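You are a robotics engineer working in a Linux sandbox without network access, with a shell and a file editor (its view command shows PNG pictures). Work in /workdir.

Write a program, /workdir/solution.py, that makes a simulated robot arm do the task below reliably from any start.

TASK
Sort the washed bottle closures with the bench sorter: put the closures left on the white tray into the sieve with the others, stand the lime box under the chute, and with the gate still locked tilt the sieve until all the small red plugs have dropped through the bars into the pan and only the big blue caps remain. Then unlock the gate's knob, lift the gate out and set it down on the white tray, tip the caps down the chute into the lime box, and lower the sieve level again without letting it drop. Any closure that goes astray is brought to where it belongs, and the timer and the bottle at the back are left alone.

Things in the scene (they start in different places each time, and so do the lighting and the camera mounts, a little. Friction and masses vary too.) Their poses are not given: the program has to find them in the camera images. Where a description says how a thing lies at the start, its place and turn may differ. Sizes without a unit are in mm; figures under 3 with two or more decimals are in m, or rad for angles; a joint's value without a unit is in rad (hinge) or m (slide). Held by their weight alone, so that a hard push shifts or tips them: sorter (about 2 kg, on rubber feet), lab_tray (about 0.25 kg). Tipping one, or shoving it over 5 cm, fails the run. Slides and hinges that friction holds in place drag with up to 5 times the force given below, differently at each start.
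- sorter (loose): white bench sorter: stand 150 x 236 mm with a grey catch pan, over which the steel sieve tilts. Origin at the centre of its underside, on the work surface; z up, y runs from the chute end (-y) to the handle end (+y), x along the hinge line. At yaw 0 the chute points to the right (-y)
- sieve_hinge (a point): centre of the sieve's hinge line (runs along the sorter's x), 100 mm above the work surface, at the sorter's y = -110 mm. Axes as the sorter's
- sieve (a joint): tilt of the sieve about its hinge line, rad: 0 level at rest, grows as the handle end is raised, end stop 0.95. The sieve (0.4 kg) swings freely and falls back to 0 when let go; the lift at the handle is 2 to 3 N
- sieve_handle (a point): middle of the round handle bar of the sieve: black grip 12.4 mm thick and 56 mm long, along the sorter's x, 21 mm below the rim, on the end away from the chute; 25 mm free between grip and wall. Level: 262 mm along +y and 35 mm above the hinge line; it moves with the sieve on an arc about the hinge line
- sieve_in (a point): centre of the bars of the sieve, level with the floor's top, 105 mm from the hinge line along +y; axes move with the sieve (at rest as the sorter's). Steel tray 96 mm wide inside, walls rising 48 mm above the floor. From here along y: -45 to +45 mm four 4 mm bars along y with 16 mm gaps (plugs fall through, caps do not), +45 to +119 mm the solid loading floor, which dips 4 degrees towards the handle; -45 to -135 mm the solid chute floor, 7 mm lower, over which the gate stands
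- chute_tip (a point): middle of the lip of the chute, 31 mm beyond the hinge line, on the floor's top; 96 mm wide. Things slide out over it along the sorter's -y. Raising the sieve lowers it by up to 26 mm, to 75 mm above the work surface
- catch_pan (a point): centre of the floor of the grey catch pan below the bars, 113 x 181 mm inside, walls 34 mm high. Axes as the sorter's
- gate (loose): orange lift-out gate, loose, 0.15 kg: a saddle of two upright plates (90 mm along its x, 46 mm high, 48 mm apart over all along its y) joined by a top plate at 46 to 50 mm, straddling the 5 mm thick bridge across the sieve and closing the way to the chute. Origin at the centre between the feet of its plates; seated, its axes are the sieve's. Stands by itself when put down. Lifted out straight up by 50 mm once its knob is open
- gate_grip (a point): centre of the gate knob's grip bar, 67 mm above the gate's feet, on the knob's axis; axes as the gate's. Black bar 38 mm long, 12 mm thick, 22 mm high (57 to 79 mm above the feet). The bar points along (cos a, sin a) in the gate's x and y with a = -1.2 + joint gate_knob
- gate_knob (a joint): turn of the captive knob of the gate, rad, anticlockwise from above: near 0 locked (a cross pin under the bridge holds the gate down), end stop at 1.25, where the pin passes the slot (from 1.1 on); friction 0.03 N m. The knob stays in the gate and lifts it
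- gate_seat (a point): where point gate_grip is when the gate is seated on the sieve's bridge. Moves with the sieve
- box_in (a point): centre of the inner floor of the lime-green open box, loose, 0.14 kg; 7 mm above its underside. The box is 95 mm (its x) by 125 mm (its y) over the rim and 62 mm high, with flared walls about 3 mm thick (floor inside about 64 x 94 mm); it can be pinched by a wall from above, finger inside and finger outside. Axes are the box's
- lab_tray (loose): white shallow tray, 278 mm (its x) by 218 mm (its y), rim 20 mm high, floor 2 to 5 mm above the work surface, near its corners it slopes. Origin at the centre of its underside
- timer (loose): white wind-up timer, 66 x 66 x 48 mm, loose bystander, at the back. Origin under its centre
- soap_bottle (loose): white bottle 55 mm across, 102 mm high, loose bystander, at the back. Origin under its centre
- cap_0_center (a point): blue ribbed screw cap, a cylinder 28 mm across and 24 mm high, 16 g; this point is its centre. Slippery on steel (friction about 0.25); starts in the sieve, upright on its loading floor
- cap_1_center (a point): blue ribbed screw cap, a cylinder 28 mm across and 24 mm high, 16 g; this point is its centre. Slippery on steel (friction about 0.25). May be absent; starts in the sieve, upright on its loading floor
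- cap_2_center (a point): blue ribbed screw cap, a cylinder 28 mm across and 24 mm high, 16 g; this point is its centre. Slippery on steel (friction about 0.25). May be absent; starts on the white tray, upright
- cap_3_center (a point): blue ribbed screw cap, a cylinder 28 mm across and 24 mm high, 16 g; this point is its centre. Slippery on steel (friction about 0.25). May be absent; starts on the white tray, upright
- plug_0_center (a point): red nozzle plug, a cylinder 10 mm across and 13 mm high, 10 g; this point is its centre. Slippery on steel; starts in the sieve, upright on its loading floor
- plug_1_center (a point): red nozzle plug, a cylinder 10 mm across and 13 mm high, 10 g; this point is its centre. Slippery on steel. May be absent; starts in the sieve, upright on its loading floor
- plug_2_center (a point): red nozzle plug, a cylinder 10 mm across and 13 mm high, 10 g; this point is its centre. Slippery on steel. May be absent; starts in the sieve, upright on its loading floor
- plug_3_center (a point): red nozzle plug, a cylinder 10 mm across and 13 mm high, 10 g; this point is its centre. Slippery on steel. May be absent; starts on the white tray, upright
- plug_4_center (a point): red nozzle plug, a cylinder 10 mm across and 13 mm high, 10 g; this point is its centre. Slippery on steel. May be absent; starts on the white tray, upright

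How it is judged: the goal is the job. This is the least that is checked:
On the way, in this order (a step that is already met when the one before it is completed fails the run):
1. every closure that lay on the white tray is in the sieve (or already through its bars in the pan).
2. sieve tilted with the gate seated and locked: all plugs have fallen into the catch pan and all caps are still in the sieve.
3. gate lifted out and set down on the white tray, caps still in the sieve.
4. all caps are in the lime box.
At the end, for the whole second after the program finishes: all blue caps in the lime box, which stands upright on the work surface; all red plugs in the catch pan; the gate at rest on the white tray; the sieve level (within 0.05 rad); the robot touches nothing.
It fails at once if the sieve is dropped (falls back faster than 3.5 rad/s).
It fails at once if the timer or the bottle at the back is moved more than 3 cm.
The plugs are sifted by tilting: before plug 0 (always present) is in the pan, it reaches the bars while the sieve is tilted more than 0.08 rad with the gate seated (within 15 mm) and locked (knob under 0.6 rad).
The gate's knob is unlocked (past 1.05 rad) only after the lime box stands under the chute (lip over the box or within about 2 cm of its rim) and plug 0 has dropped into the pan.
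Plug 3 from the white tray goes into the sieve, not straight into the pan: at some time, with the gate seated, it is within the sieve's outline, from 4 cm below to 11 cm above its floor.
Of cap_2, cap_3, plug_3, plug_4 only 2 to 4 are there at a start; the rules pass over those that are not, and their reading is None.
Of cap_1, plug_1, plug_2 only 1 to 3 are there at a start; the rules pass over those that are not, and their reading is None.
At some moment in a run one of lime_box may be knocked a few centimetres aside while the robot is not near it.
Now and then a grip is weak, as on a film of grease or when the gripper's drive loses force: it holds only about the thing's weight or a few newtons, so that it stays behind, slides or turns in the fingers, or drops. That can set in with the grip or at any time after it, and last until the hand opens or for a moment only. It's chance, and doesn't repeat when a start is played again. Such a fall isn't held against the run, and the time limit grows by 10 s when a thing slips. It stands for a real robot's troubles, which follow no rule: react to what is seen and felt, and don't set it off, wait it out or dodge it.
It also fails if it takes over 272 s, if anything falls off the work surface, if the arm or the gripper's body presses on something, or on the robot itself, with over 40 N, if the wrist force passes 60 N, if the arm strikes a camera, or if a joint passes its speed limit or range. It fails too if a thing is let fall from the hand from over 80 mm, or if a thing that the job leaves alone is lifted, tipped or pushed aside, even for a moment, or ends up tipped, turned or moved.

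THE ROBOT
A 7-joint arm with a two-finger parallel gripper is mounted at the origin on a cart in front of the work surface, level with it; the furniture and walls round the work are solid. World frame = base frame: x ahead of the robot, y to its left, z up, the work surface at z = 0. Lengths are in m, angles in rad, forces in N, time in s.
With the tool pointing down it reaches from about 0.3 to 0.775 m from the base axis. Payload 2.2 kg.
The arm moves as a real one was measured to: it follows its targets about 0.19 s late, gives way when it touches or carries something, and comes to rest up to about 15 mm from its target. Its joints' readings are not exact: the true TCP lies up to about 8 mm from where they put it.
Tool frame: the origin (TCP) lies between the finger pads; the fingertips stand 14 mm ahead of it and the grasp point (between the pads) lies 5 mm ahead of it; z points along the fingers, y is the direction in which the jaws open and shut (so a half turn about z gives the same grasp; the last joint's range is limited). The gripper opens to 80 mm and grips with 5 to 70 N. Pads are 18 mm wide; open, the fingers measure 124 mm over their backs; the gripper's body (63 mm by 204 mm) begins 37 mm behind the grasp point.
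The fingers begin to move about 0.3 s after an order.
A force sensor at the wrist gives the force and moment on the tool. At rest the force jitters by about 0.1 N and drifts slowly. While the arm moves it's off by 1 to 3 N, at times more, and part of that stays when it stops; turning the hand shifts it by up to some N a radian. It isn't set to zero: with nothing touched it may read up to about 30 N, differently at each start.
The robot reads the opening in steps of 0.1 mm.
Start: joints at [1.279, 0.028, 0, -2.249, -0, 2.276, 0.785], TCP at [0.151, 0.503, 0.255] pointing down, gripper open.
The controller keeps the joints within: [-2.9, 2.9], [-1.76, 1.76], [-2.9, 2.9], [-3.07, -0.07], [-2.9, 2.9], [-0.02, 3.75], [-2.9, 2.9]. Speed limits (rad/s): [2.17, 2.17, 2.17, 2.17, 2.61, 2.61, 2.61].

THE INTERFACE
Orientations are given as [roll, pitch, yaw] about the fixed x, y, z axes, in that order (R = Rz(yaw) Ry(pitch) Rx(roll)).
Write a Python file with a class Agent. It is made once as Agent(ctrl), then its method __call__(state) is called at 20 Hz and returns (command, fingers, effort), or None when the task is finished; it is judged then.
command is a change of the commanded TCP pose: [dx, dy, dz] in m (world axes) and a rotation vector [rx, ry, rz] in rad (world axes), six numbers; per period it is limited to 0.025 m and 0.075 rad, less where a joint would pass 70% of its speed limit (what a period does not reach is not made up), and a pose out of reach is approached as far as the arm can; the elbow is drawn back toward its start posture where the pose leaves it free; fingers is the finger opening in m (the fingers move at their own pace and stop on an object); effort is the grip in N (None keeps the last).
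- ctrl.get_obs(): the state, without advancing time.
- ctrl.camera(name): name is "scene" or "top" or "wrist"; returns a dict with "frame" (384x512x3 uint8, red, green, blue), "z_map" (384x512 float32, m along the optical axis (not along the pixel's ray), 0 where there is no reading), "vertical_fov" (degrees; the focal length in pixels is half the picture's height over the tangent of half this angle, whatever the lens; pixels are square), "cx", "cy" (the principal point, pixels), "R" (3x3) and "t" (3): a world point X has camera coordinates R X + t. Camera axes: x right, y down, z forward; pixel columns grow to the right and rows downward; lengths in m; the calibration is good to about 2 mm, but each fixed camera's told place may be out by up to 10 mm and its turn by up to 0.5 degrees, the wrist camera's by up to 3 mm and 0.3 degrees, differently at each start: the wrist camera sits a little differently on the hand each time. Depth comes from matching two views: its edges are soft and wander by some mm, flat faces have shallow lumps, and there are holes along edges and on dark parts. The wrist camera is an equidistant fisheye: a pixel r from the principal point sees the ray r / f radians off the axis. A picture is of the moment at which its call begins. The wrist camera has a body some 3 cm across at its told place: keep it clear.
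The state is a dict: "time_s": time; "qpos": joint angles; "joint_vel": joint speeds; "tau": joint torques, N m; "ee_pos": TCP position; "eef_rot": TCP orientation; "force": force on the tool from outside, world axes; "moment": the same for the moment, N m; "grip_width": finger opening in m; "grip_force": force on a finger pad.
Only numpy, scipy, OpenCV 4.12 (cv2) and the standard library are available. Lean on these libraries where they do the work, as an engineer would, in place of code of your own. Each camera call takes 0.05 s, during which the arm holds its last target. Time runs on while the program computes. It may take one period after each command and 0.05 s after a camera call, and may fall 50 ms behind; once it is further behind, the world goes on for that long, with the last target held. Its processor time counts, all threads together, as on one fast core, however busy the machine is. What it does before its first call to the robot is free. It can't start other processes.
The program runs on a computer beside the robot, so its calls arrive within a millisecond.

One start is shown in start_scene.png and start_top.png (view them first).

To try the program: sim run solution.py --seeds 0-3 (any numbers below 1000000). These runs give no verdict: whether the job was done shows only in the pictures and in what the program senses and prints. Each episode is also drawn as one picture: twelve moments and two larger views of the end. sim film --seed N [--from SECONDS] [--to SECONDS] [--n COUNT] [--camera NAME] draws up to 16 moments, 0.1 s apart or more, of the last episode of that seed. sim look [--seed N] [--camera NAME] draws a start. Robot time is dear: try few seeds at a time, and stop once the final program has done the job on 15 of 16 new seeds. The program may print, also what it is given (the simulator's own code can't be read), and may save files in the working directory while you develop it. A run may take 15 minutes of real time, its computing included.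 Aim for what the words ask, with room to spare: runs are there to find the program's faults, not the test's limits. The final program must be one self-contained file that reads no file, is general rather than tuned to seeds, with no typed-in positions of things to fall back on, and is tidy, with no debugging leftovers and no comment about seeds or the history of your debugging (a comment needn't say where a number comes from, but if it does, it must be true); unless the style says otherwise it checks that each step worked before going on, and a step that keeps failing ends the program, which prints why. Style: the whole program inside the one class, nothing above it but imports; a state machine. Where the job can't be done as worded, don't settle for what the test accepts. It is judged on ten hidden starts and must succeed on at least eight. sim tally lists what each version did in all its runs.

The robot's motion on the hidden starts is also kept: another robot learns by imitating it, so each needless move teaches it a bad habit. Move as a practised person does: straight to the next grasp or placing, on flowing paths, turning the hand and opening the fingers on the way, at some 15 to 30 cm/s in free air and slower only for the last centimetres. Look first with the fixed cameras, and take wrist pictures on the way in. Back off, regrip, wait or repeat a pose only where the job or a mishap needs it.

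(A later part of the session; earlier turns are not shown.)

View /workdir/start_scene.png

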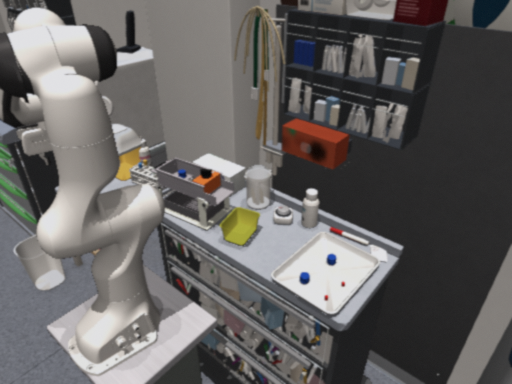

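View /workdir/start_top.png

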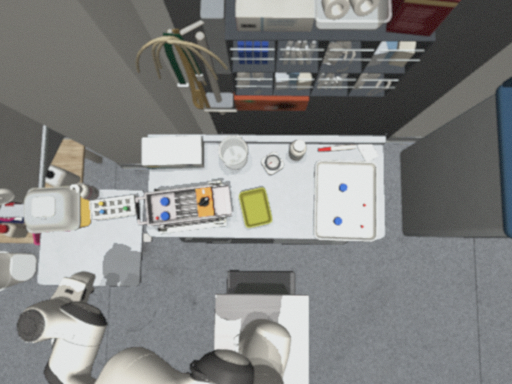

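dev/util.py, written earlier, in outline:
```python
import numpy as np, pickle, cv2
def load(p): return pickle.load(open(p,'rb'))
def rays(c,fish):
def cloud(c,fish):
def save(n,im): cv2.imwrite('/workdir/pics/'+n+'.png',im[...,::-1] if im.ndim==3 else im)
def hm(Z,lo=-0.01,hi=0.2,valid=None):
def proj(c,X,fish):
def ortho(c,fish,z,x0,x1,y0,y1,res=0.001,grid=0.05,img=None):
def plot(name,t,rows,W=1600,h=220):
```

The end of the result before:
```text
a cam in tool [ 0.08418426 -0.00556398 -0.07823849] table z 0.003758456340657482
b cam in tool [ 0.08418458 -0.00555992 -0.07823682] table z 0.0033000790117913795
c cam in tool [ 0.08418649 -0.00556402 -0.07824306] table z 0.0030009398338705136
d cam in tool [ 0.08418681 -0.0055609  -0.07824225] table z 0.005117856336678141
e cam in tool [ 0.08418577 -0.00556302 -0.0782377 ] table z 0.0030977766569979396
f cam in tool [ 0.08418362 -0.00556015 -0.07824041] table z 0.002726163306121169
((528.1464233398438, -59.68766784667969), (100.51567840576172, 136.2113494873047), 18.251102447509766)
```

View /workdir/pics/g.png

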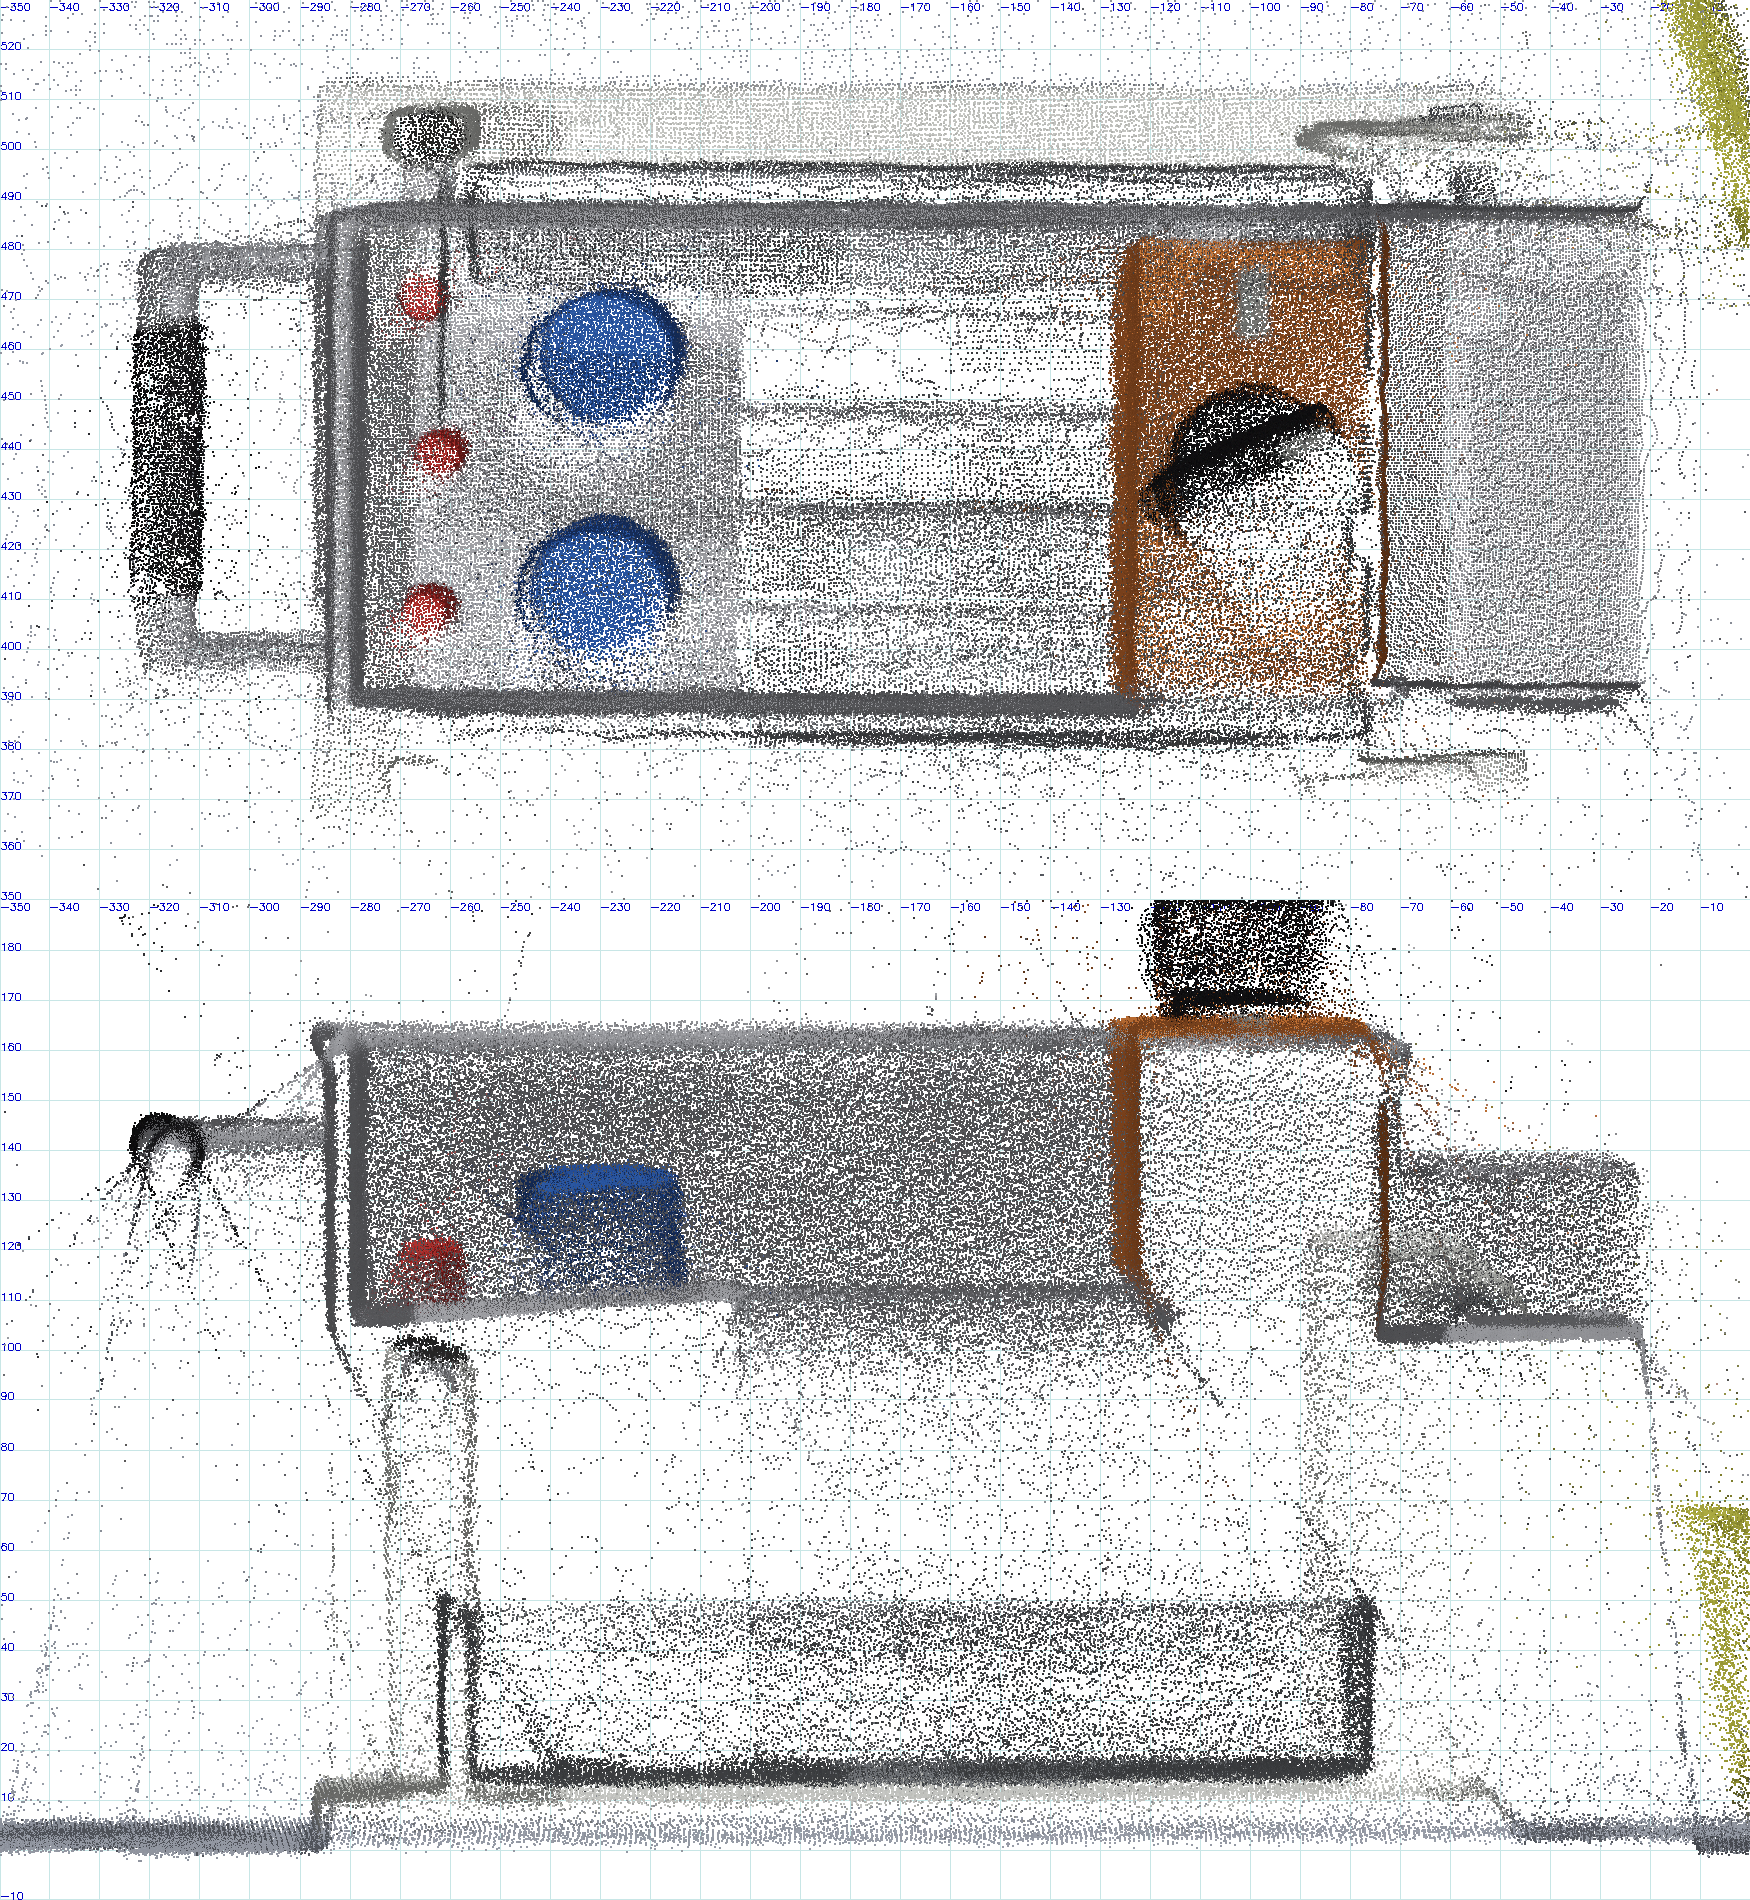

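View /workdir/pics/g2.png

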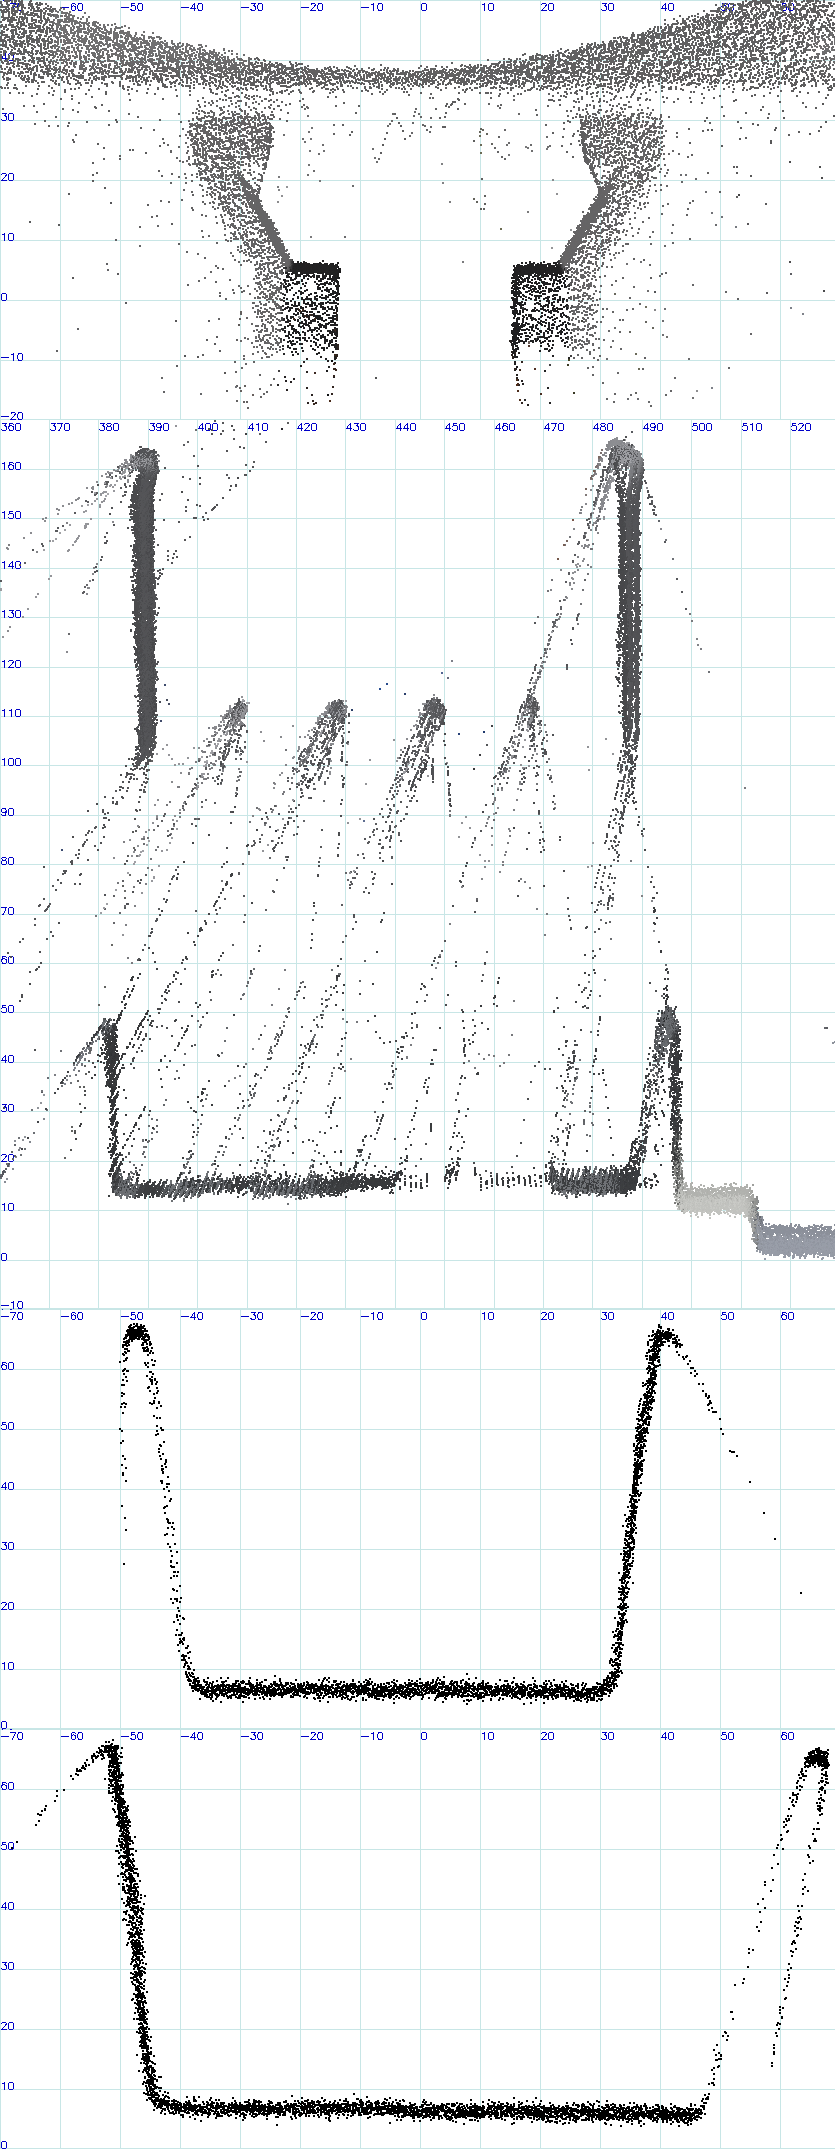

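```bash
cd /workdir/dev; python3 -c "
from util import *
from scipy.spatial.transform import Rotation as Ro
np.set_printoptions(precision=2,suppress=True,linewidth=200)
ims=[];A=[]
for k in range(8):
    d=load(f'../data/start{k}.pkl');c=d['wrist'];st=d['st'];R=Ro.from_euler('xyz',st['eef_rot']).as_matrix()
    L=(cloud(c,1)-st['ee_pos'])@R*1e3; m=c['z_map']>0; V=c['frame'].max(2)
    f=m&(L[...,2]<20)&(L[...,2]>-27)&(abs(L[...,0])<25)
    out=[]
    for s in(-1,1):
        g=f&(s*L[...,1]>20)
        side=g&(L[...,0]>np.percentile(L[g][:,0],50))
        pad=g&(V<45)
        out+=[np.median(L[pad],0), L[g&(L[...,2]>-8)].mean(0)]
    body=m&(L[...,2]<-27)&(abs(L[...,1])<80)
    P=cloud(c,1); tb=m&(abs(P[...,2])<0.012)&(P[...,0]>0.35)&(P[...,1]<0.4)
    print(k,(out[0]+out[2])/2,(out[1]+out[3])/2,out[2]-out[0],np.median(L[body],0),np.median(P[tb][:,2])*1e3, np.percentile(V[f],[10,30,50,70]))
    A.append(np.r_[(out[0]+out[2])/2])
    ims.append(cv2.resize(c['frame'][260:384,100:440],None,fx=2.5,fy=2.5))
    if k<4:
      T=L[f]/1e3;ims.append(cv2.resize(np.hstack([scat(T[:,0],-T[:,2],c['frame'][f],-.025,.025,-.02,.03,8000),scat(abs(T[:,1]),-T[:,2],c['frame'][f],.03,.08,-.02,.03,8000)]),(850,310)))
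print(np.mean(A,0),np.std(A,0))
save('w',np.vstack([np.hstack(ims[i:i+2]) for i in range(0,12,2)]))
log,pics=load('../data/ex1.pkl')
for k in ['mov','g','h']:
    c=pics[k]['wrist'];h=cv2.cvtColor(c['frame'],cv2.COLOR_RGB2HSV);b=((h[...,0]>100)&(h[...,0]<125)&(h[...,1]>140)).astype(np.uint8);P=cloud(c,1)
    n,l=cv2.connectedComponents(b)
    print(k,[ (P[(l==i)&(c['z_map']>0)&(P[...,2]>0.027)].mean(0)*1e3) for i in range(1,n) if (l==i).sum()>100])
"
```

View /workdir/pics/w.png

```text
0 [ 5.06 -3.43 -0.17] [ 2.42 -2.59 -0.62] [ 1.55 84.07  5.21] [ 16.82   1.93 -39.49] 3.9739663486155443 [ 38.  46. 105. 108.]
1 [ 3.13 -0.33  2.12] [ 1.15 -0.09  0.25] [-2.37 83.83  0.51] [ 15.46  -0.22 -38.86] 3.6414637732956505 [ 33.  63.  88. 113.]
2 [ 5.32 -0.15 -1.9 ] [ 3.8  -0.03 -0.68] [-0.98 85.02  0.51] [ 18.26  -1.23 -39.99] 4.484232973527699 [ 35.  38. 104. 105.]
3 [ 3.74  0.37 -1.96] [ 2.51  0.86 -0.77] [-1.25 83.65  1.03] [ 16.76   2.99 -39.79] 5.601527191428422 [30. 34. 94. 96.]
4 [ 4.42  0.67 -2.92] [ 3.26  0.7  -1.16] [ 0.07 84.82  1.38] [ 17.82   0.57 -40.37] 4.3586068837322935 [25. 42. 87. 96.]
5 [ 6.61 -0.43  4.07] [ 3.56 -0.2   1.03] [-2.5  82.97 -0.37] [ 18.45  -1.8  -38.75] 1.5506259948249317 [34. 46. 89. 94.]
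6 [8.43 0.26 3.81] [4.68 0.38 0.8 ] [-2.43 83.01  0.13] [ 19.61  -3.65 -39.37] 1.414634778739103 [27. 46. 87. 99.]
7 [ 3.93 -1.08 -1.33] [ 2.96 -1.14 -0.26] [-0.16 85.2   1.71] [ 17.76  -0.54 -39.62] 3.6507446904321488 [23. 29. 79. 80.]
[ 5.08 -0.52  0.21] [1.62 1.21 2.57]
mov [array([ 466.66, -237.71,   30.96]), array([ 402.22, -267.6 ,   30.77])]
g [array([ 467.57, -240.39,   30.33]), array([ 403.46, -269.57,   30.17])]
h [array([ 468.18, -239.83,   29.84]), array([ 403.91, -269.04,   29.66])]
```

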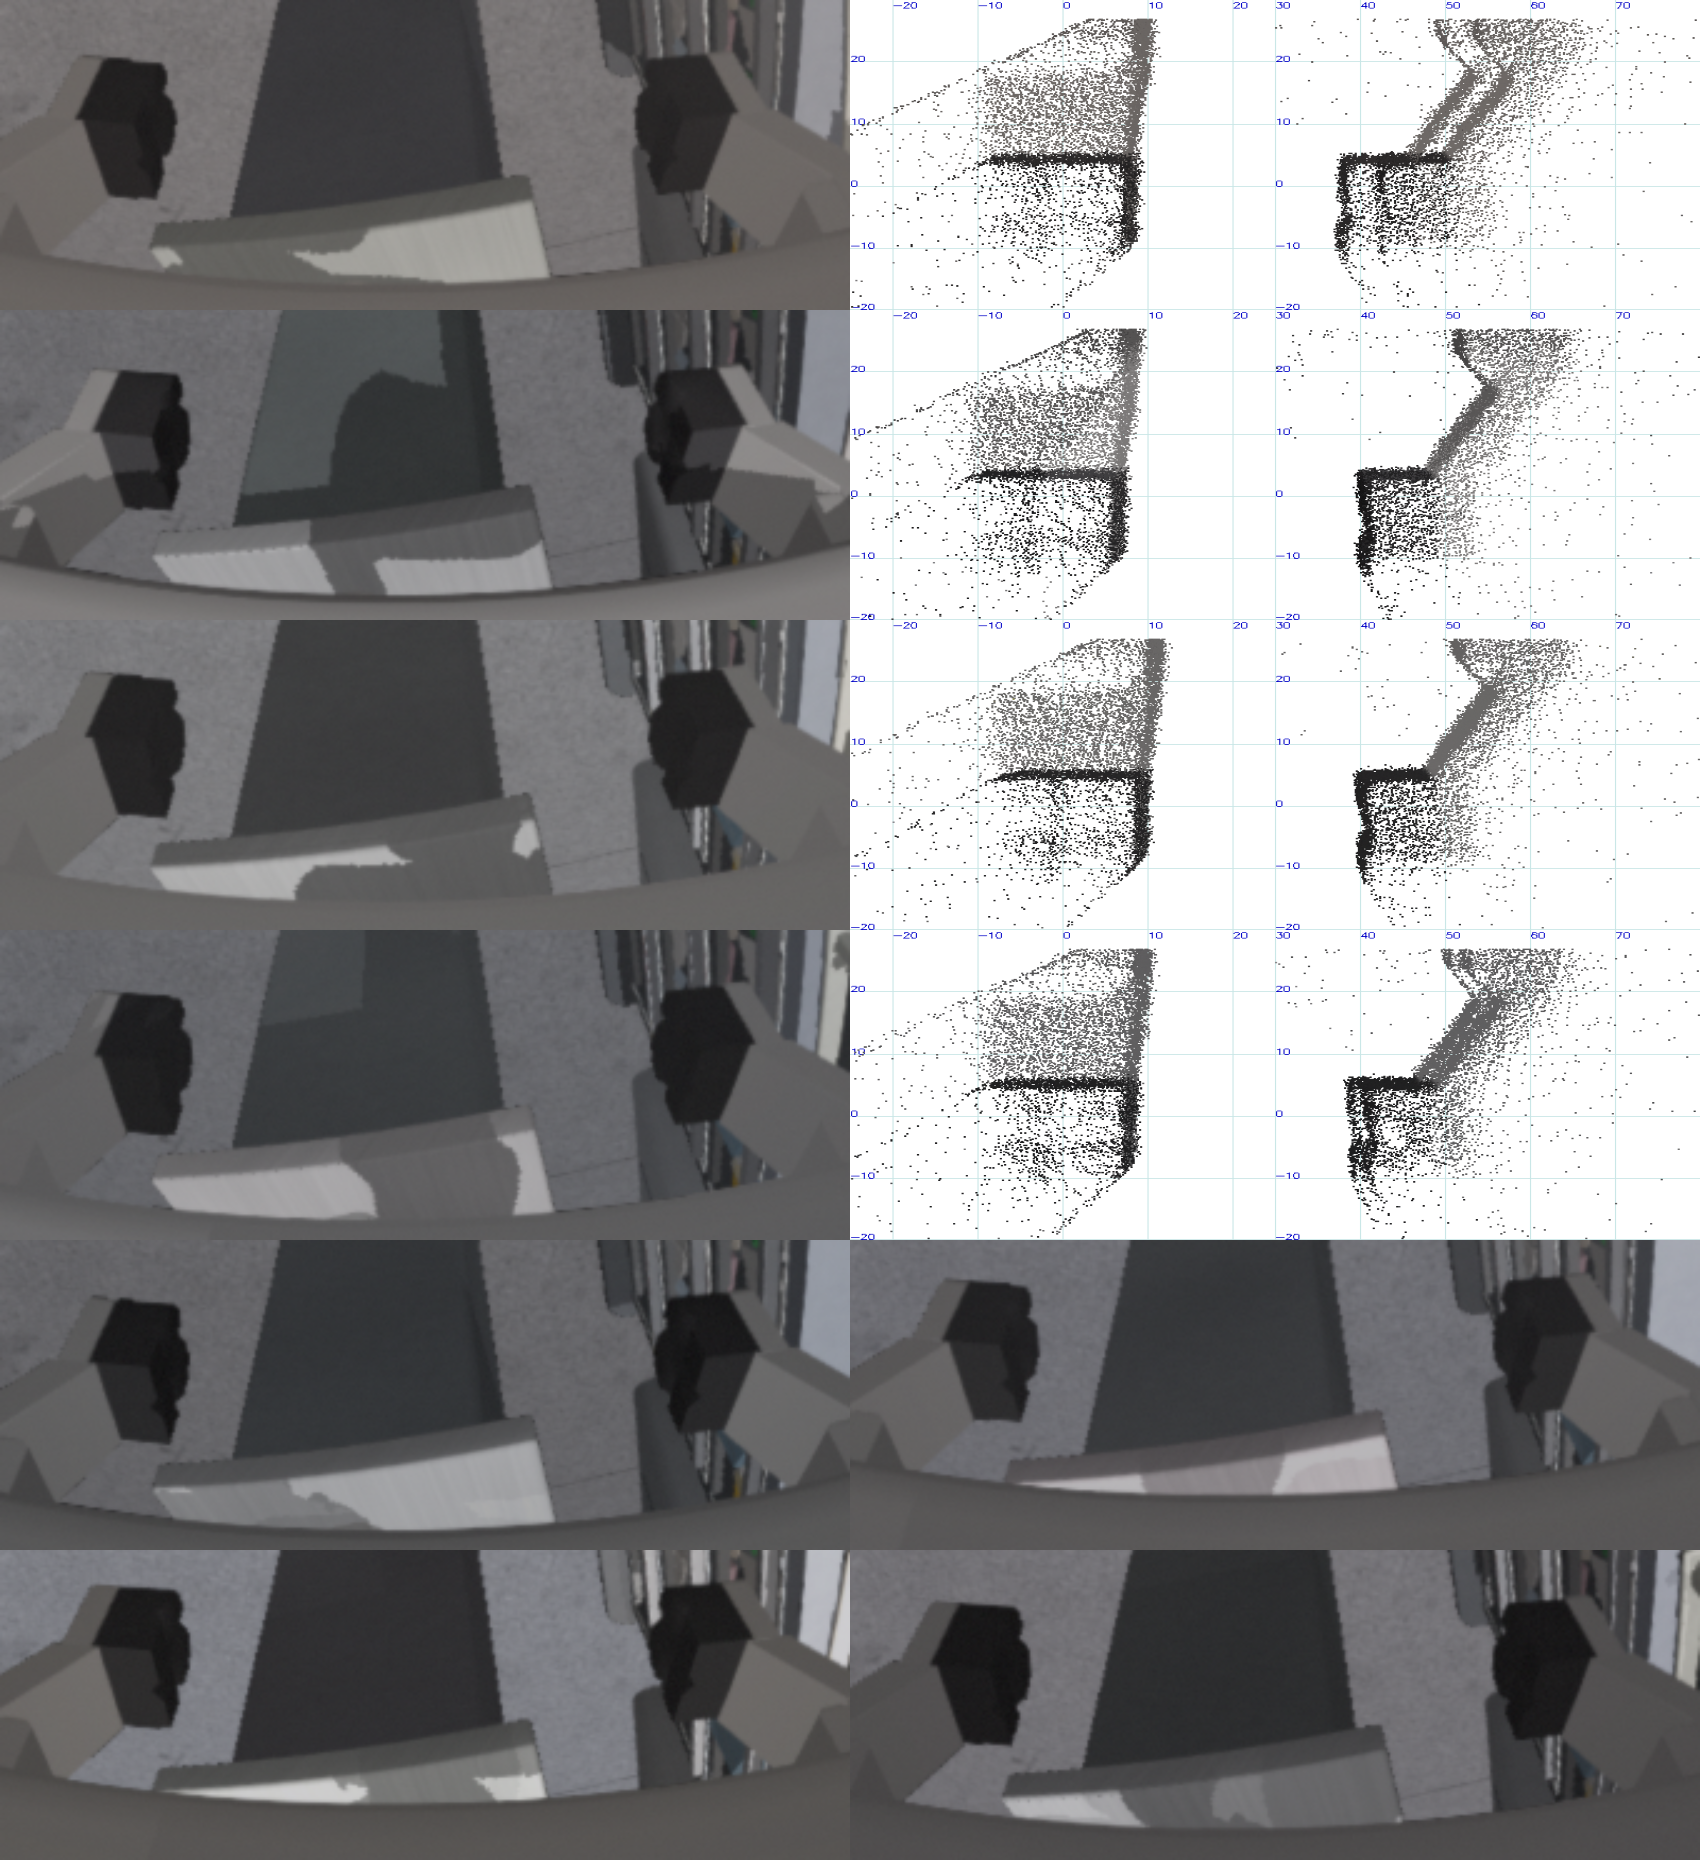

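```bash
cd /workdir; cat > solution.py <<'E'
from collections import Counter, deque
from types import SimpleNamespace

import cv2
import numpy as np
from scipy.optimize import least_squares
from scipy.spatial.transform import Rotation


class Agent:
    """Sorts bottle closures with the bench sorter.

    A state machine: each state is a generator that yields once per control
    period and returns the name of the next state. `decide` looks at the bench
    after every step and chooses what is still to do, so it is also the check
    that the step worked. A Mishap leads to `recover`.

    A hand pose is [x, y, z, yaw, tilt about x, tilt about y].
    A thing's frame is [x, y, z, yaw]. The sorter's frame has the sorter's axes
    and its origin on the work surface below the middle of the hinge.
    """

    class Mishap(Exception):
        """A step went wrong and may be tried again."""

    # Motion
    PERIOD = 0.05
    FAST, BRISK, NEAR, SLOW = 0.28, 0.16, 0.09, 0.045
    TURN_RATE = 1.25
    SMOOTHING = np.array([1, 2, 3, 4, 3, 2, 1]) / 16
    ARM_LAG = np.array([0, 0, 0.15, 0.25, 0.25, 0.2, 0.1, 0.05])
    YAW_RANGE = (-1.97, 3.3)            # hand yaw less its bearing from the base
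    BUMP_FORCE = 16.0
    MAX_TRIES = 4

    # Hand
    TIP = 0.014                         # fingertips ahead of the TCP
    PAD_SIDE, PAD_BACK = 0.00875, -0.0044

    # Height map: x and y of its first cell, cell size, cells
    MAP_ORIGIN, CELL, MAP_SHAPE = np.array([0.26, -0.56]), 0.002, (270, 590)

    # Parts as blocks (x0, x1, y0, y1, z0, z1) in their thing's frame
    STAND = 1e-3 * np.array([
        (-75, 75, -8, 228, 0, 9), (-57, 57, 22, 205, 9, 12),
        (-58, -56, 22, 205, 9, 46), (56, 58, 22, 205, 9, 46),
        (-58, 58, 21, 23, 9, 46), (-58, 58, 204, 206, 9, 46),
        (-70, -58, 202, 219, 9, 98), (58, 70, 202, 219, 9, 98),
        (-67, -61, -9, 35, 9, 119), (61, 67, -9, 35, 9, 119)])
    SIEVE = 1e-3 * np.array([
        (-48, 48, -31, 60, 99, 101), (-48, 48, 150, 175, 104, 107),
        (-48, 48, 175, 200, 102, 105.4), (-48, 48, 200, 224, 100, 103.7),
        (-32, -28, 60, 150, 104, 108), (-12, -8, 60, 150, 104, 108),
        (8, 12, 60, 150, 104, 108), (28, 32, 60, 150, 104, 108),
        (-50, -48, -31, 17, 99, 134), (48, 50, -31, 17, 99, 134),
        (-43, -36, 227, 262, 131, 139), (36, 43, 227, 262, 131, 139),
        (-40, 40, 256, 268, 129, 141), (-50, 50, 224, 228, 100, 160),
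        (-50, -48, 17, 226, 100, 160), (48, 50, 17, 226, 100, 160)])
    SEATED_GATE = 1e-3 * np.array([(-45, 45, 22, 70, 111, 161), (-15, 15, 27, 65, 161, 190)])
    TRAY = 1e-3 * np.array([
        (-139, 139, -109, 109, 0, 3), (-139, -127, -109, 109, 0, 20), (127, 139, -109, 109, 0, 20),
        (-139, 139, -109, -97, 0, 20), (-139, 139, 97, 109, 0, 20)])
    BOX = 1e-3 * np.array([
        (-47, 47, -62, 62, 0, 7), (-47, -38, -62, 62, 0, 62), (38, 47, -62, 62, 0, 62),
        (-47, 47, -62, -53, 0, 62), (-47, 47, 53, 62, 0, 62)])
    BOX_RIM, BOX_HEIGHT, BOX_FLARE = np.array([0.0475, 0.0625]), 0.062, 0.115
    BOX_WALL = np.array([0.0363, 0.0513])       # middle of the walls at the underside's level
    HINGE, HANDLE = np.array([0, 0, 0.1]), np.array([0, 0.262, 0.135])
    KNOB, KNOB_LOCKED, KNOB_OPEN = np.array([0, 0.046, 0.178]), -1.2, 1.22
    GATE_HANG = 0.067

    # Closures: size, fingertip height over the support, jaw opening, accepted grip widths
    CLOSURES = {
        "cap": SimpleNamespace(radius=0.014, height=0.024, tips=0.010, opening=0.046,
                               widths=(0.019, 0.040), area=(150e-6, 4500e-6)),
        "plug": SimpleNamespace(radius=0.005, height=0.013, tips=0.003, opening=0.028,
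                                widths=(0.007, 0.019), area=(20e-6, 520e-6))}

    def __init__(self, ctrl):
        self.ctrl = ctrl
        self.machine = self.run()
        self.now = None
        self.route = deque()
        self.opening, self.effort = 0.08, 20.0
        self.correcting = True
        self.forces = deque(maxlen=3)
        self.held = None
        self.lenses = {}
        self.camera_shift = {name: np.zeros(3) for name in ("top", "scene", "wrist")}
        self.fixtures = []
        self.strays = []
        self.loaded = []
        self.gate_place = "seat"
        self.gate_points = None
        self.box = None
        self.sifted = self.poured = False
        self.tries = Counter()

    def __call__(self, state):
        self.sense(state)
        try:
            next(self.machine)
        except StopIteration:
            return None
        return self.servo(), self.opening, self.effort

    # ------------------------------------------------------------------ states

    def run(self):
        state = "survey"
        while state != "end":
            self.tare()
            try:
                state = yield from getattr(self, state)()
            except self.Mishap as mishap:
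                print(f"{self.now['time_s']:.1f} s, {state}: {mishap}")
                self.tries[state, "mishap"] += 1
                if state == "survey" or self.tries[state, "mishap"] >= self.MAX_TRIES:
                    self.verdict = f"Stopped: {state} keeps failing ({mishap})."
                    state = "end" if state in ("survey", "recover", "give_up") else "give_up"
                else:
                    self.failed_state, state = state, "recover"
        print(self.verdict)

    def survey(self):
        """Find everything from above, then measure the sorter while flying over it."""
        self.calibrate_wrist()
        fixed = [self.level(self.look(name)) for name in ("top", "scene")]
        self.sorter = self.find_sorter(fixed[0])
        seen = [self.fit_sorter(view, softness=0.005) for view in fixed]
        over = [self.pose(self.to_world(self.sorter, [0, y, 0.255]), self.sorter[3] + np.pi / 2)
                for y in (0.24, 0.06, -0.08)]
        yield from self.tick()
        for waypoint in over:
            self.go(waypoint, self.FAST)
        yield from self.until(lambda: len(self.route) < 2)
        wrist = self.look("wrist")
        self.sorter = self.fit_sorter(wrist, softness=0.006)
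        yield from self.tick()
        self.sorter = self.fit_sorter(wrist)
        for view, frame in zip(fixed, seen):
            self.shift_camera(view, self.sorter[:3] - frame[:3])
        self.note_load(wrist)
        yield from self.tick()
        self.box = self.fit_box(fixed)
        yield from self.tick()
        self.map_bench(fixed[0])
        closures = [c for view in fixed for c in self.find_closures(view)]
        self.fixtures = [c.at for c in closures
                         if not self.on_tray(c.at) and not self.in_sorter(c.at)]
        self.strays = self.find_strays(fixed)
        return self.next_step()

    def decide(self):
        """Look at the result of the last step while the hand withdraws."""
        views = []
        for name in ("wrist", "top", "scene"):
            views.append(self.look(name))
            yield from self.tick()
        self.locate_gate(views)
        self.box = self.fit_box(views)
        self.strays = self.find_strays(views)
        return self.next_step()

    def next_step(self):
        if self.gate_place == "astray":
            step = "grip_gate"
        elif self.strays:
            step = "pick_closure"
        elif not self.poured and not self.box_catches(self.box):
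            step = "grip_box"
        elif not self.sifted:
            step = "grip_handle"
        elif self.gate_place == "seat":
            step = "check_sifted"
        elif not self.poured:
            step = "grip_handle"
        else:
            step = "check_poured"
        self.tries[step] += 1
        if self.tries[step] > (3 if step == "pick_closure" else 2) * self.MAX_TRIES:
            self.verdict = f"Stopped: {step} has been repeated without getting the job done."
            return "give_up"
        return step

    def pick_closure(self):
        closure = min(self.strays, key=lambda c: np.linalg.norm(c.at[:2] - self.aim[:2]))
        kind = self.CLOSURES[closure.kind]
        if closure.kind == "plug" and self.gate_place != "seat" and not self.poured:
            self.sifted = True
        self.release_pose = self.plan_release(closure.kind)
        grasp = self.plan_closure_grasp(closure, self.release_pose[3])
        self.strays.remove(closure)

        def locate(view, pose):
            near = [c for c in self.find_closures(view) if c.kind == closure.kind
                    and np.linalg.norm(c.at[:2] - closure.at[:2]) < 0.035]
            if near:
                found = min(near, key=lambda c: np.linalg.norm(c.at[:2] - closure.at[:2]))
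                closure.at, closure.support = found.at, found.support
                return self.closure_grasp(found, pose[3], pose[4:])

        yield from self.reach(grasp, kind.opening, locate)
        yield from self.grip(closure.kind, kind.widths, 20)
        return "place_closure"

    def place_closure(self):
        kind = self.held.name
        local = self.pose_in(self.sorter, self.release_pose)

        def locate(view, _):
            self.sorter = self.fit_sorter(view, around=local[:3])
            return self.pose_from(self.sorter, local)

        yield from self.reach(self.release_pose, None, locate)
        if self.in_sorter(self.release_pose):
            self.loaded.append((kind, local[:2]))
            self.sifted = self.sifted and self.gate_place != "seat"
            self.poured = False
        yield from self.release(self.now["grip_width"] + 0.007)
        return "decide"

    def grip_box(self):
        plan = self.plan_box_move()

        def locate(view, _):
            self.box = self.fit_box([view])
            return self.pose_from(self.box, plan.hold)

        yield from self.reach(self.pose_from(self.box, plan.hold), 0.03, locate)
        yield from self.grip("box", (0.0015, 0.014), 50)
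        self.box_plan = plan
        return "place_box"

    def place_box(self):
        plan = self.box_plan
        hold = self.pose_in(self.box, self.aim)
        goal = np.r_[plan.goal[:2], self.box[2], plan.goal[3]]
        for frame in self.box_path(self.box, plan.via, goal):
            self.go(self.pose_from(frame, hold), self.BRISK)
        yield from self.until(lambda: not self.route)
        yield from self.set_down(self.pose_from(goal, hold), 0.002)
        self.box = goal
        yield from self.release(0.028)
        return "decide"

    def grip_handle(self):
        """The hand leans outward, to clear the wall and to bring a finger under the bar."""
        local = self.pose(self.HANDLE, 0, (-0.3, 0), depth=0.003)

        def locate(view, _):
            self.sorter = self.fit_sorter(view, around=self.HANDLE)
            return self.pose_from(self.sorter, local)

        yield from self.reach(self.pose_from(self.sorter, local), 0.022, locate)
        yield from self.grip("handle", (0.008, 0.017), 45)
        self.level_pose = self.aim.copy()
        return "sift" if self.gate_place == "seat" else "pour"

    def sift(self):
        self.tries["sift"] += 1
        self.sifted = yield from self.tilt_until_clear("plug", 0.4 + 0.12 * self.tries["sift"])
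        return "lower_sieve"

    def pour(self):
        self.tries["pour"] += 1
        self.poured = yield from self.tilt_until_clear("cap", 0.36 + 0.12 * self.tries["pour"])
        self.sifted = True
        return "lower_sieve"

    def lower_sieve(self):
        self.route.clear()
        self.tilt(0.05, 0.6)
        self.tilt(0.0, 0.15)
        yield from self.settle(0.002)
        yield from self.release(0.022)
        return "decide"

    def check_sifted(self):
        """On the way to the knob, look down into the sieve for plugs left behind."""
        self.opening = 0.036
        self.travel(self.pose_from(self.sorter, self.pose([0, 0.11, 0.245], -0.7)))
        yield from self.until(lambda: not self.route)
        self.go(self.pose_from(self.sorter, self.pose([0, 0.07, 0.24], -0.95)), self.BRISK)
        yield from self.until(lambda: not self.route)
        self.note_load(self.look("wrist"))
        if any(kind == "plug" for kind, _ in self.loaded):
            print("A plug is still in the sieve.")
            self.sifted = False
            return self.next_step()
        return "grip_gate"

    def grip_gate(self):
        seated = self.gate_place == "seat"
        if seated:
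            local = self.pose(self.KNOB, self.KNOB_LOCKED, depth=0.003)
            grasp, width = self.pose_from(self.sorter, local), 0.012
        else:
            grasp, width = self.gate_grasp(self.gate_points, self.aim[3])

        def locate(view, pose):
            points = self.gate_cloud(view, pose[:3])
            if len(points) < 200:
                return None
            if seated:
                self.sorter = self.fit_sorter(view, around=self.KNOB)
            found, across = self.gate_grasp(points, self.sorter[3] - 0.6 if seated else pose[3])
            self.opening = min(across + 0.024, 0.08)
            if seated and abs(found[3] - self.sorter[3] - self.KNOB_LOCKED) < 0.1:
                found[3] = self.sorter[3] + self.KNOB_LOCKED
            return found

        yield from self.reach(grasp, min(width + 0.024, 0.08), locate)
        yield from self.grip("gate", (0.002, 0.075), 45)
        self.gate_hang = self.GATE_HANG if seated else self.aim[2] - self.sorter[2]
        if not seated:
            return "set_gate_down"
        self.box = self.fit_box([self.look("wrist"), self.look("scene")])
        if self.box_catches(self.box):
            return "unlock"
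        yield from self.release(0.036)
        return "decide"

    def unlock(self):
        turned = self.aim.copy()
        turned[3] = self.sorter[3] + self.KNOB_LOCKED + self.KNOB_OPEN
        self.go(turned, self.SLOW)
        yield from self.until(lambda: not self.route)
        yield from self.until(lambda: abs(self.hand[3] - turned[3]) < 0.03, timeout=1.5)
        if abs(self.hand[3] - turned[3]) > 0.1:
            raise self.Mishap("the knob does not turn")
        return "lift_gate"

    def lift_gate(self):
        """Draw the gate straight up, yielding sideways, and stop if it takes the sieve along."""
        start = self.aim[2]
        self.go(self.aim + [0, 0, 0.012, 0, 0, 0], self.SLOW)
        self.go(self.aim + [0, 0, 0.062, 0, 0, 0], self.NEAR)
        while self.route:
            yield from self.tick()
            push = self.force
            if push[2] < -9:
                self.stop()
                self.go(np.r_[self.aim[:2], start, self.aim[3:]], self.SLOW)
                yield from self.settle(0.003)
                yield from self.release(0.036)
                raise self.Mishap("the gate sticks")
            self.nudge(0.0002 * np.r_[push[:2] - np.clip(push[:2], -2, 2), 0])
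        self.go(self.aim + [0, 0, 0.012, 0, 0, 0], self.NEAR)
        self.gate_place = "astray"
        return "set_gate_down"

    def set_gate_down(self):
        spot = self.plan_gate_spot()
        self.travel(spot + [0, 0, 0.025, 0, 0, 0])
        yield from self.until(lambda: not self.route)
        yield from self.set_down(spot, 0.015 if self.gate_hang == self.GATE_HANG else 0.07)
        self.gate_place = "tray"
        yield from self.release(min(self.now["grip_width"] + 0.016, 0.08))
        return "decide"

    def check_poured(self):
        """With the hand raised clear of the sorter, see that the sieve is empty."""
        self.travel(self.pose_from(self.sorter, self.pose([0, 0.21, 0.26], 0)))
        yield from self.settle(0.01)
        views = [self.look(name) for name in ("wrist", "top", "scene")]
        self.note_load(views[0])
        self.box = self.fit_box(views)
        self.strays = self.find_strays(views)
        if self.loaded or self.strays:
            print("A closure is not yet where it belongs.")
            self.poured = not self.loaded
            return self.next_step()
        self.verdict = "Done: the sieve is empty and level, and no closure is seen astray."
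        return "end"

    def recover(self):
        """Stop, get clear, and go on from whatever the mishap has left."""
        self.stop()
        if self.held and self.held.name == "handle":
            return "lower_sieve"
        if self.held and self.failed_state in ("place_closure", "set_gate_down"):
            self.withdraw(0.03)
            yield from self.settle(0.005)
            return self.failed_state
        if self.held and self.held.name == "box":
            yield from self.set_down(np.r_[self.aim[:2], self.held.height, self.aim[3:]], 0.002)
        yield from self.release(min(max(self.opening, self.now["grip_width"] + 0.014), 0.08))
        self.withdraw(0.05)
        yield from self.settle(0.005)
        return "decide"

    def give_up(self):
        self.stop()
        if self.held and self.held.name == "handle":
            yield from self.lower_sieve()
        yield from self.settle(0.005)
        return "end"

    # ------------------------------------------------------------------ skills

    def reach(self, goal, opening, locate):
        """Fly to `goal`, correcting it from two wrist pictures on the way in."""
        self.travel(self.backed(goal, 0.055))
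        if opening is not None:
            yield from self.until(lambda: self.hand[2] > self.clear_height or not self.route)
            self.opening = opening
        yield from self.until(lambda: not self.route)
        first = locate(self.look("wrist"), goal)
        goal = goal if first is None else first
        self.go(self.backed(goal, 0.04), self.BRISK)
        self.go(self.backed(goal, 0.028), self.NEAR)
        self.tare()
        yield from self.until(lambda: not self.route)
        second = locate(self.look("wrist"), goal)
        if first is None and second is None:
            raise self.Mishap("the wrist camera does not find it")
        goal = goal if second is None else second
        self.go(self.backed(goal, 0.024), self.NEAR)
        yield from self.until(lambda: self.lined_up(goal), timeout=1.2)
        self.go(goal, self.SLOW)
        yield from self.settle(0.002, limit=7)

    def lined_up(self, goal):
        beside = (self.hand[:3] - goal[:3]) @ self.rotation(goal)[:, :2]
        fingers = self.held or abs(self.now["grip_width"] - self.opening) < 0.004
        return fingers and np.hypot(*beside) < 0.004 and abs(self.hand[3] - goal[3]) < 0.1

    def grip(self, name, widths, effort):
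        self.opening, self.effort = 0.0, effort
        yield from self.pause(0.3)
        self.correcting = False
        readings = deque(maxlen=3)
        for _ in range(30):
            yield from self.tick()
            readings.append(self.now["grip_width"])
            if len(readings) == 3 and np.ptp(readings) < 0.0003:
                break
        self.stop()
        if not widths[0] < readings[-1] < widths[1]:
            raise self.Mishap(f"the fingers missed the {name}")
        self.held = SimpleNamespace(name=name, width=readings[-1], height=self.aim[2])

    def release(self, opening):
        self.held, self.opening, self.correcting = None, opening, False
        yield from self.until(lambda: self.now["grip_width"] > opening - 0.003, timeout=1.2)
        self.stop()
        self.withdraw(0.045)

    def withdraw(self, distance):
        self.go(self.backed(self.route_end(), distance), self.NEAR * 1.3)

    def set_down(self, pose, overtravel):
        """Lower the load to `pose`, or up to `overtravel` further, until it bears on something."""
        self.go(pose + [0, 0, 0.008, 0, 0, 0], self.NEAR)
        yield from self.until(lambda: self.hand[2] < pose[2] + 0.016, timeout=1.5)
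        self.tare()
        self.go(pose - [0, 0, overtravel, 0, 0, 0], 0.03)
        yield from self.until(lambda: self.force[2] > 3 or self.arrived(0.0015), timeout=4)
        self.stop()

    def tilt_angle(self, pose):
        now, level = (self.to_local(self.sorter, p[:3]) - self.HINGE for p in (pose, self.level_pose))
        return np.arctan2(now[2], now[1]) - np.arctan2(level[2], level[1])

    def tilt(self, angle, rate):
        """Queue the handle's arc up or down to `angle`; the hand turns with the sieve."""
        hinge = self.to_world(self.sorter, self.HINGE)
        axis = np.array([np.cos(self.sorter[3]), np.sin(self.sorter[3]), 0])
        arm = self.level_pose[:3] - hinge
        start = self.tilt_angle(self.route_end())
        for a in np.linspace(start, angle, 2 + int(abs(angle - start) / 0.04))[1:]:
            place = hinge + Rotation.from_rotvec(a * axis).apply(arm)
            self.go(self.pose(place, self.level_pose[3], self.level_pose[4:] + a * axis[:2]),
                    rate * np.linalg.norm(arm))

    def tilt_until_clear(self, kind, angle):
        """Tilt, and shake more steeply if need be, until no `kind` is seen in the sieve."""
        angle = min(angle, 0.8)
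        self.tilt(0.2, 0.5)
        self.tilt(angle, 0.2)
        for _ in range(3):
            while self.route:
                yield from self.pause(0.15)
                if kind == "cap" and not self.box_catches(self.fit_box([self.look("scene")]), 0.006):
                    print("The box has moved from under the chute.")
                    return False
            yield from self.pause(0.7)
            tilt = self.tilt_angle(self.hand)
            if not any(self.count_in_sieve(self.look(name), kind, tilt) for name in ("wrist", "scene")):
                return True
            angle = min(angle + 0.14, 0.85)
            for _ in range(2):
                self.tilt(angle, 0.7)
                self.tilt(angle - 0.18, 0.7)
            self.tilt(angle, 0.7)
        return True

    # ---------------------------------------------------------------- planning

    def hand_outline(self, opening, load=()):
        """Tool-frame points on the lower faces of fingers, body, camera and load."""
        fingers = [(x, side * (opening / 2 + out), z) for x in (-0.009, 0, 0.009) for side in (-1, 1)
                   for out, z in ((0, self.TIP), (0.007, self.TIP), (0.014, self.TIP),
                                  (0.018, -0.005), (0.023, -0.016))]
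        body = [(x, y, -0.032) for x in np.linspace(-0.032, 0.032, 5)
                for y in np.linspace(-0.102, 0.102, 17)]
        shoulders = [(x, y, -0.095) for x in (-0.032, 0.032) for y in np.linspace(-0.09, 0.09, 7)]
        camera = self.ring(0.019, -0.06) + [0.084, -0.0055, 0]
        return np.vstack([fingers, body, shoulders, camera, self.ring(0.045, -0.11),
                          np.reshape(load, (-1, 3))])

    @staticmethod
    def ring(radius, z):
        angles = np.linspace(0, 2 * np.pi, 10, endpoint=False)
        return np.c_[radius * np.cos(angles), radius * np.sin(angles), np.full(10, z)]

    def relief(self, box=True, sieve=True, without=None):
        """Height map of the bench with everything that is known to stand on it."""
        heights = self.bench.copy()
        if box:
            self.stamp(heights, self.box, self.BOX)
        self.stamp(heights, self.sorter, self.STAND)
        if sieve:
            self.stamp(heights, self.sorter, self.SIEVE)
            if self.gate_place == "seat":
                self.stamp(heights, self.sorter, self.SEATED_GATE)
        closures = [(c.kind, c.at, c.support - self.sorter[2]) for c in self.strays if c is not without]
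        closures += [(kind, self.to_world(self.sorter, np.r_[at, 0]), 0.107) for kind, at in self.loaded]
        for name, at, support in closures:
            kind = self.CLOSURES[name]
            cv2.circle(heights, self.cells(at)[::-1].tolist(), round(kind.radius / self.CELL),
                       float(support + kind.height), -1)
        if self.gate_place != "seat" and not (self.held and self.held.name == "gate"):
            np.maximum.at(heights, tuple(self.cells(self.gate_points).T), self.gate_points[:, 2])
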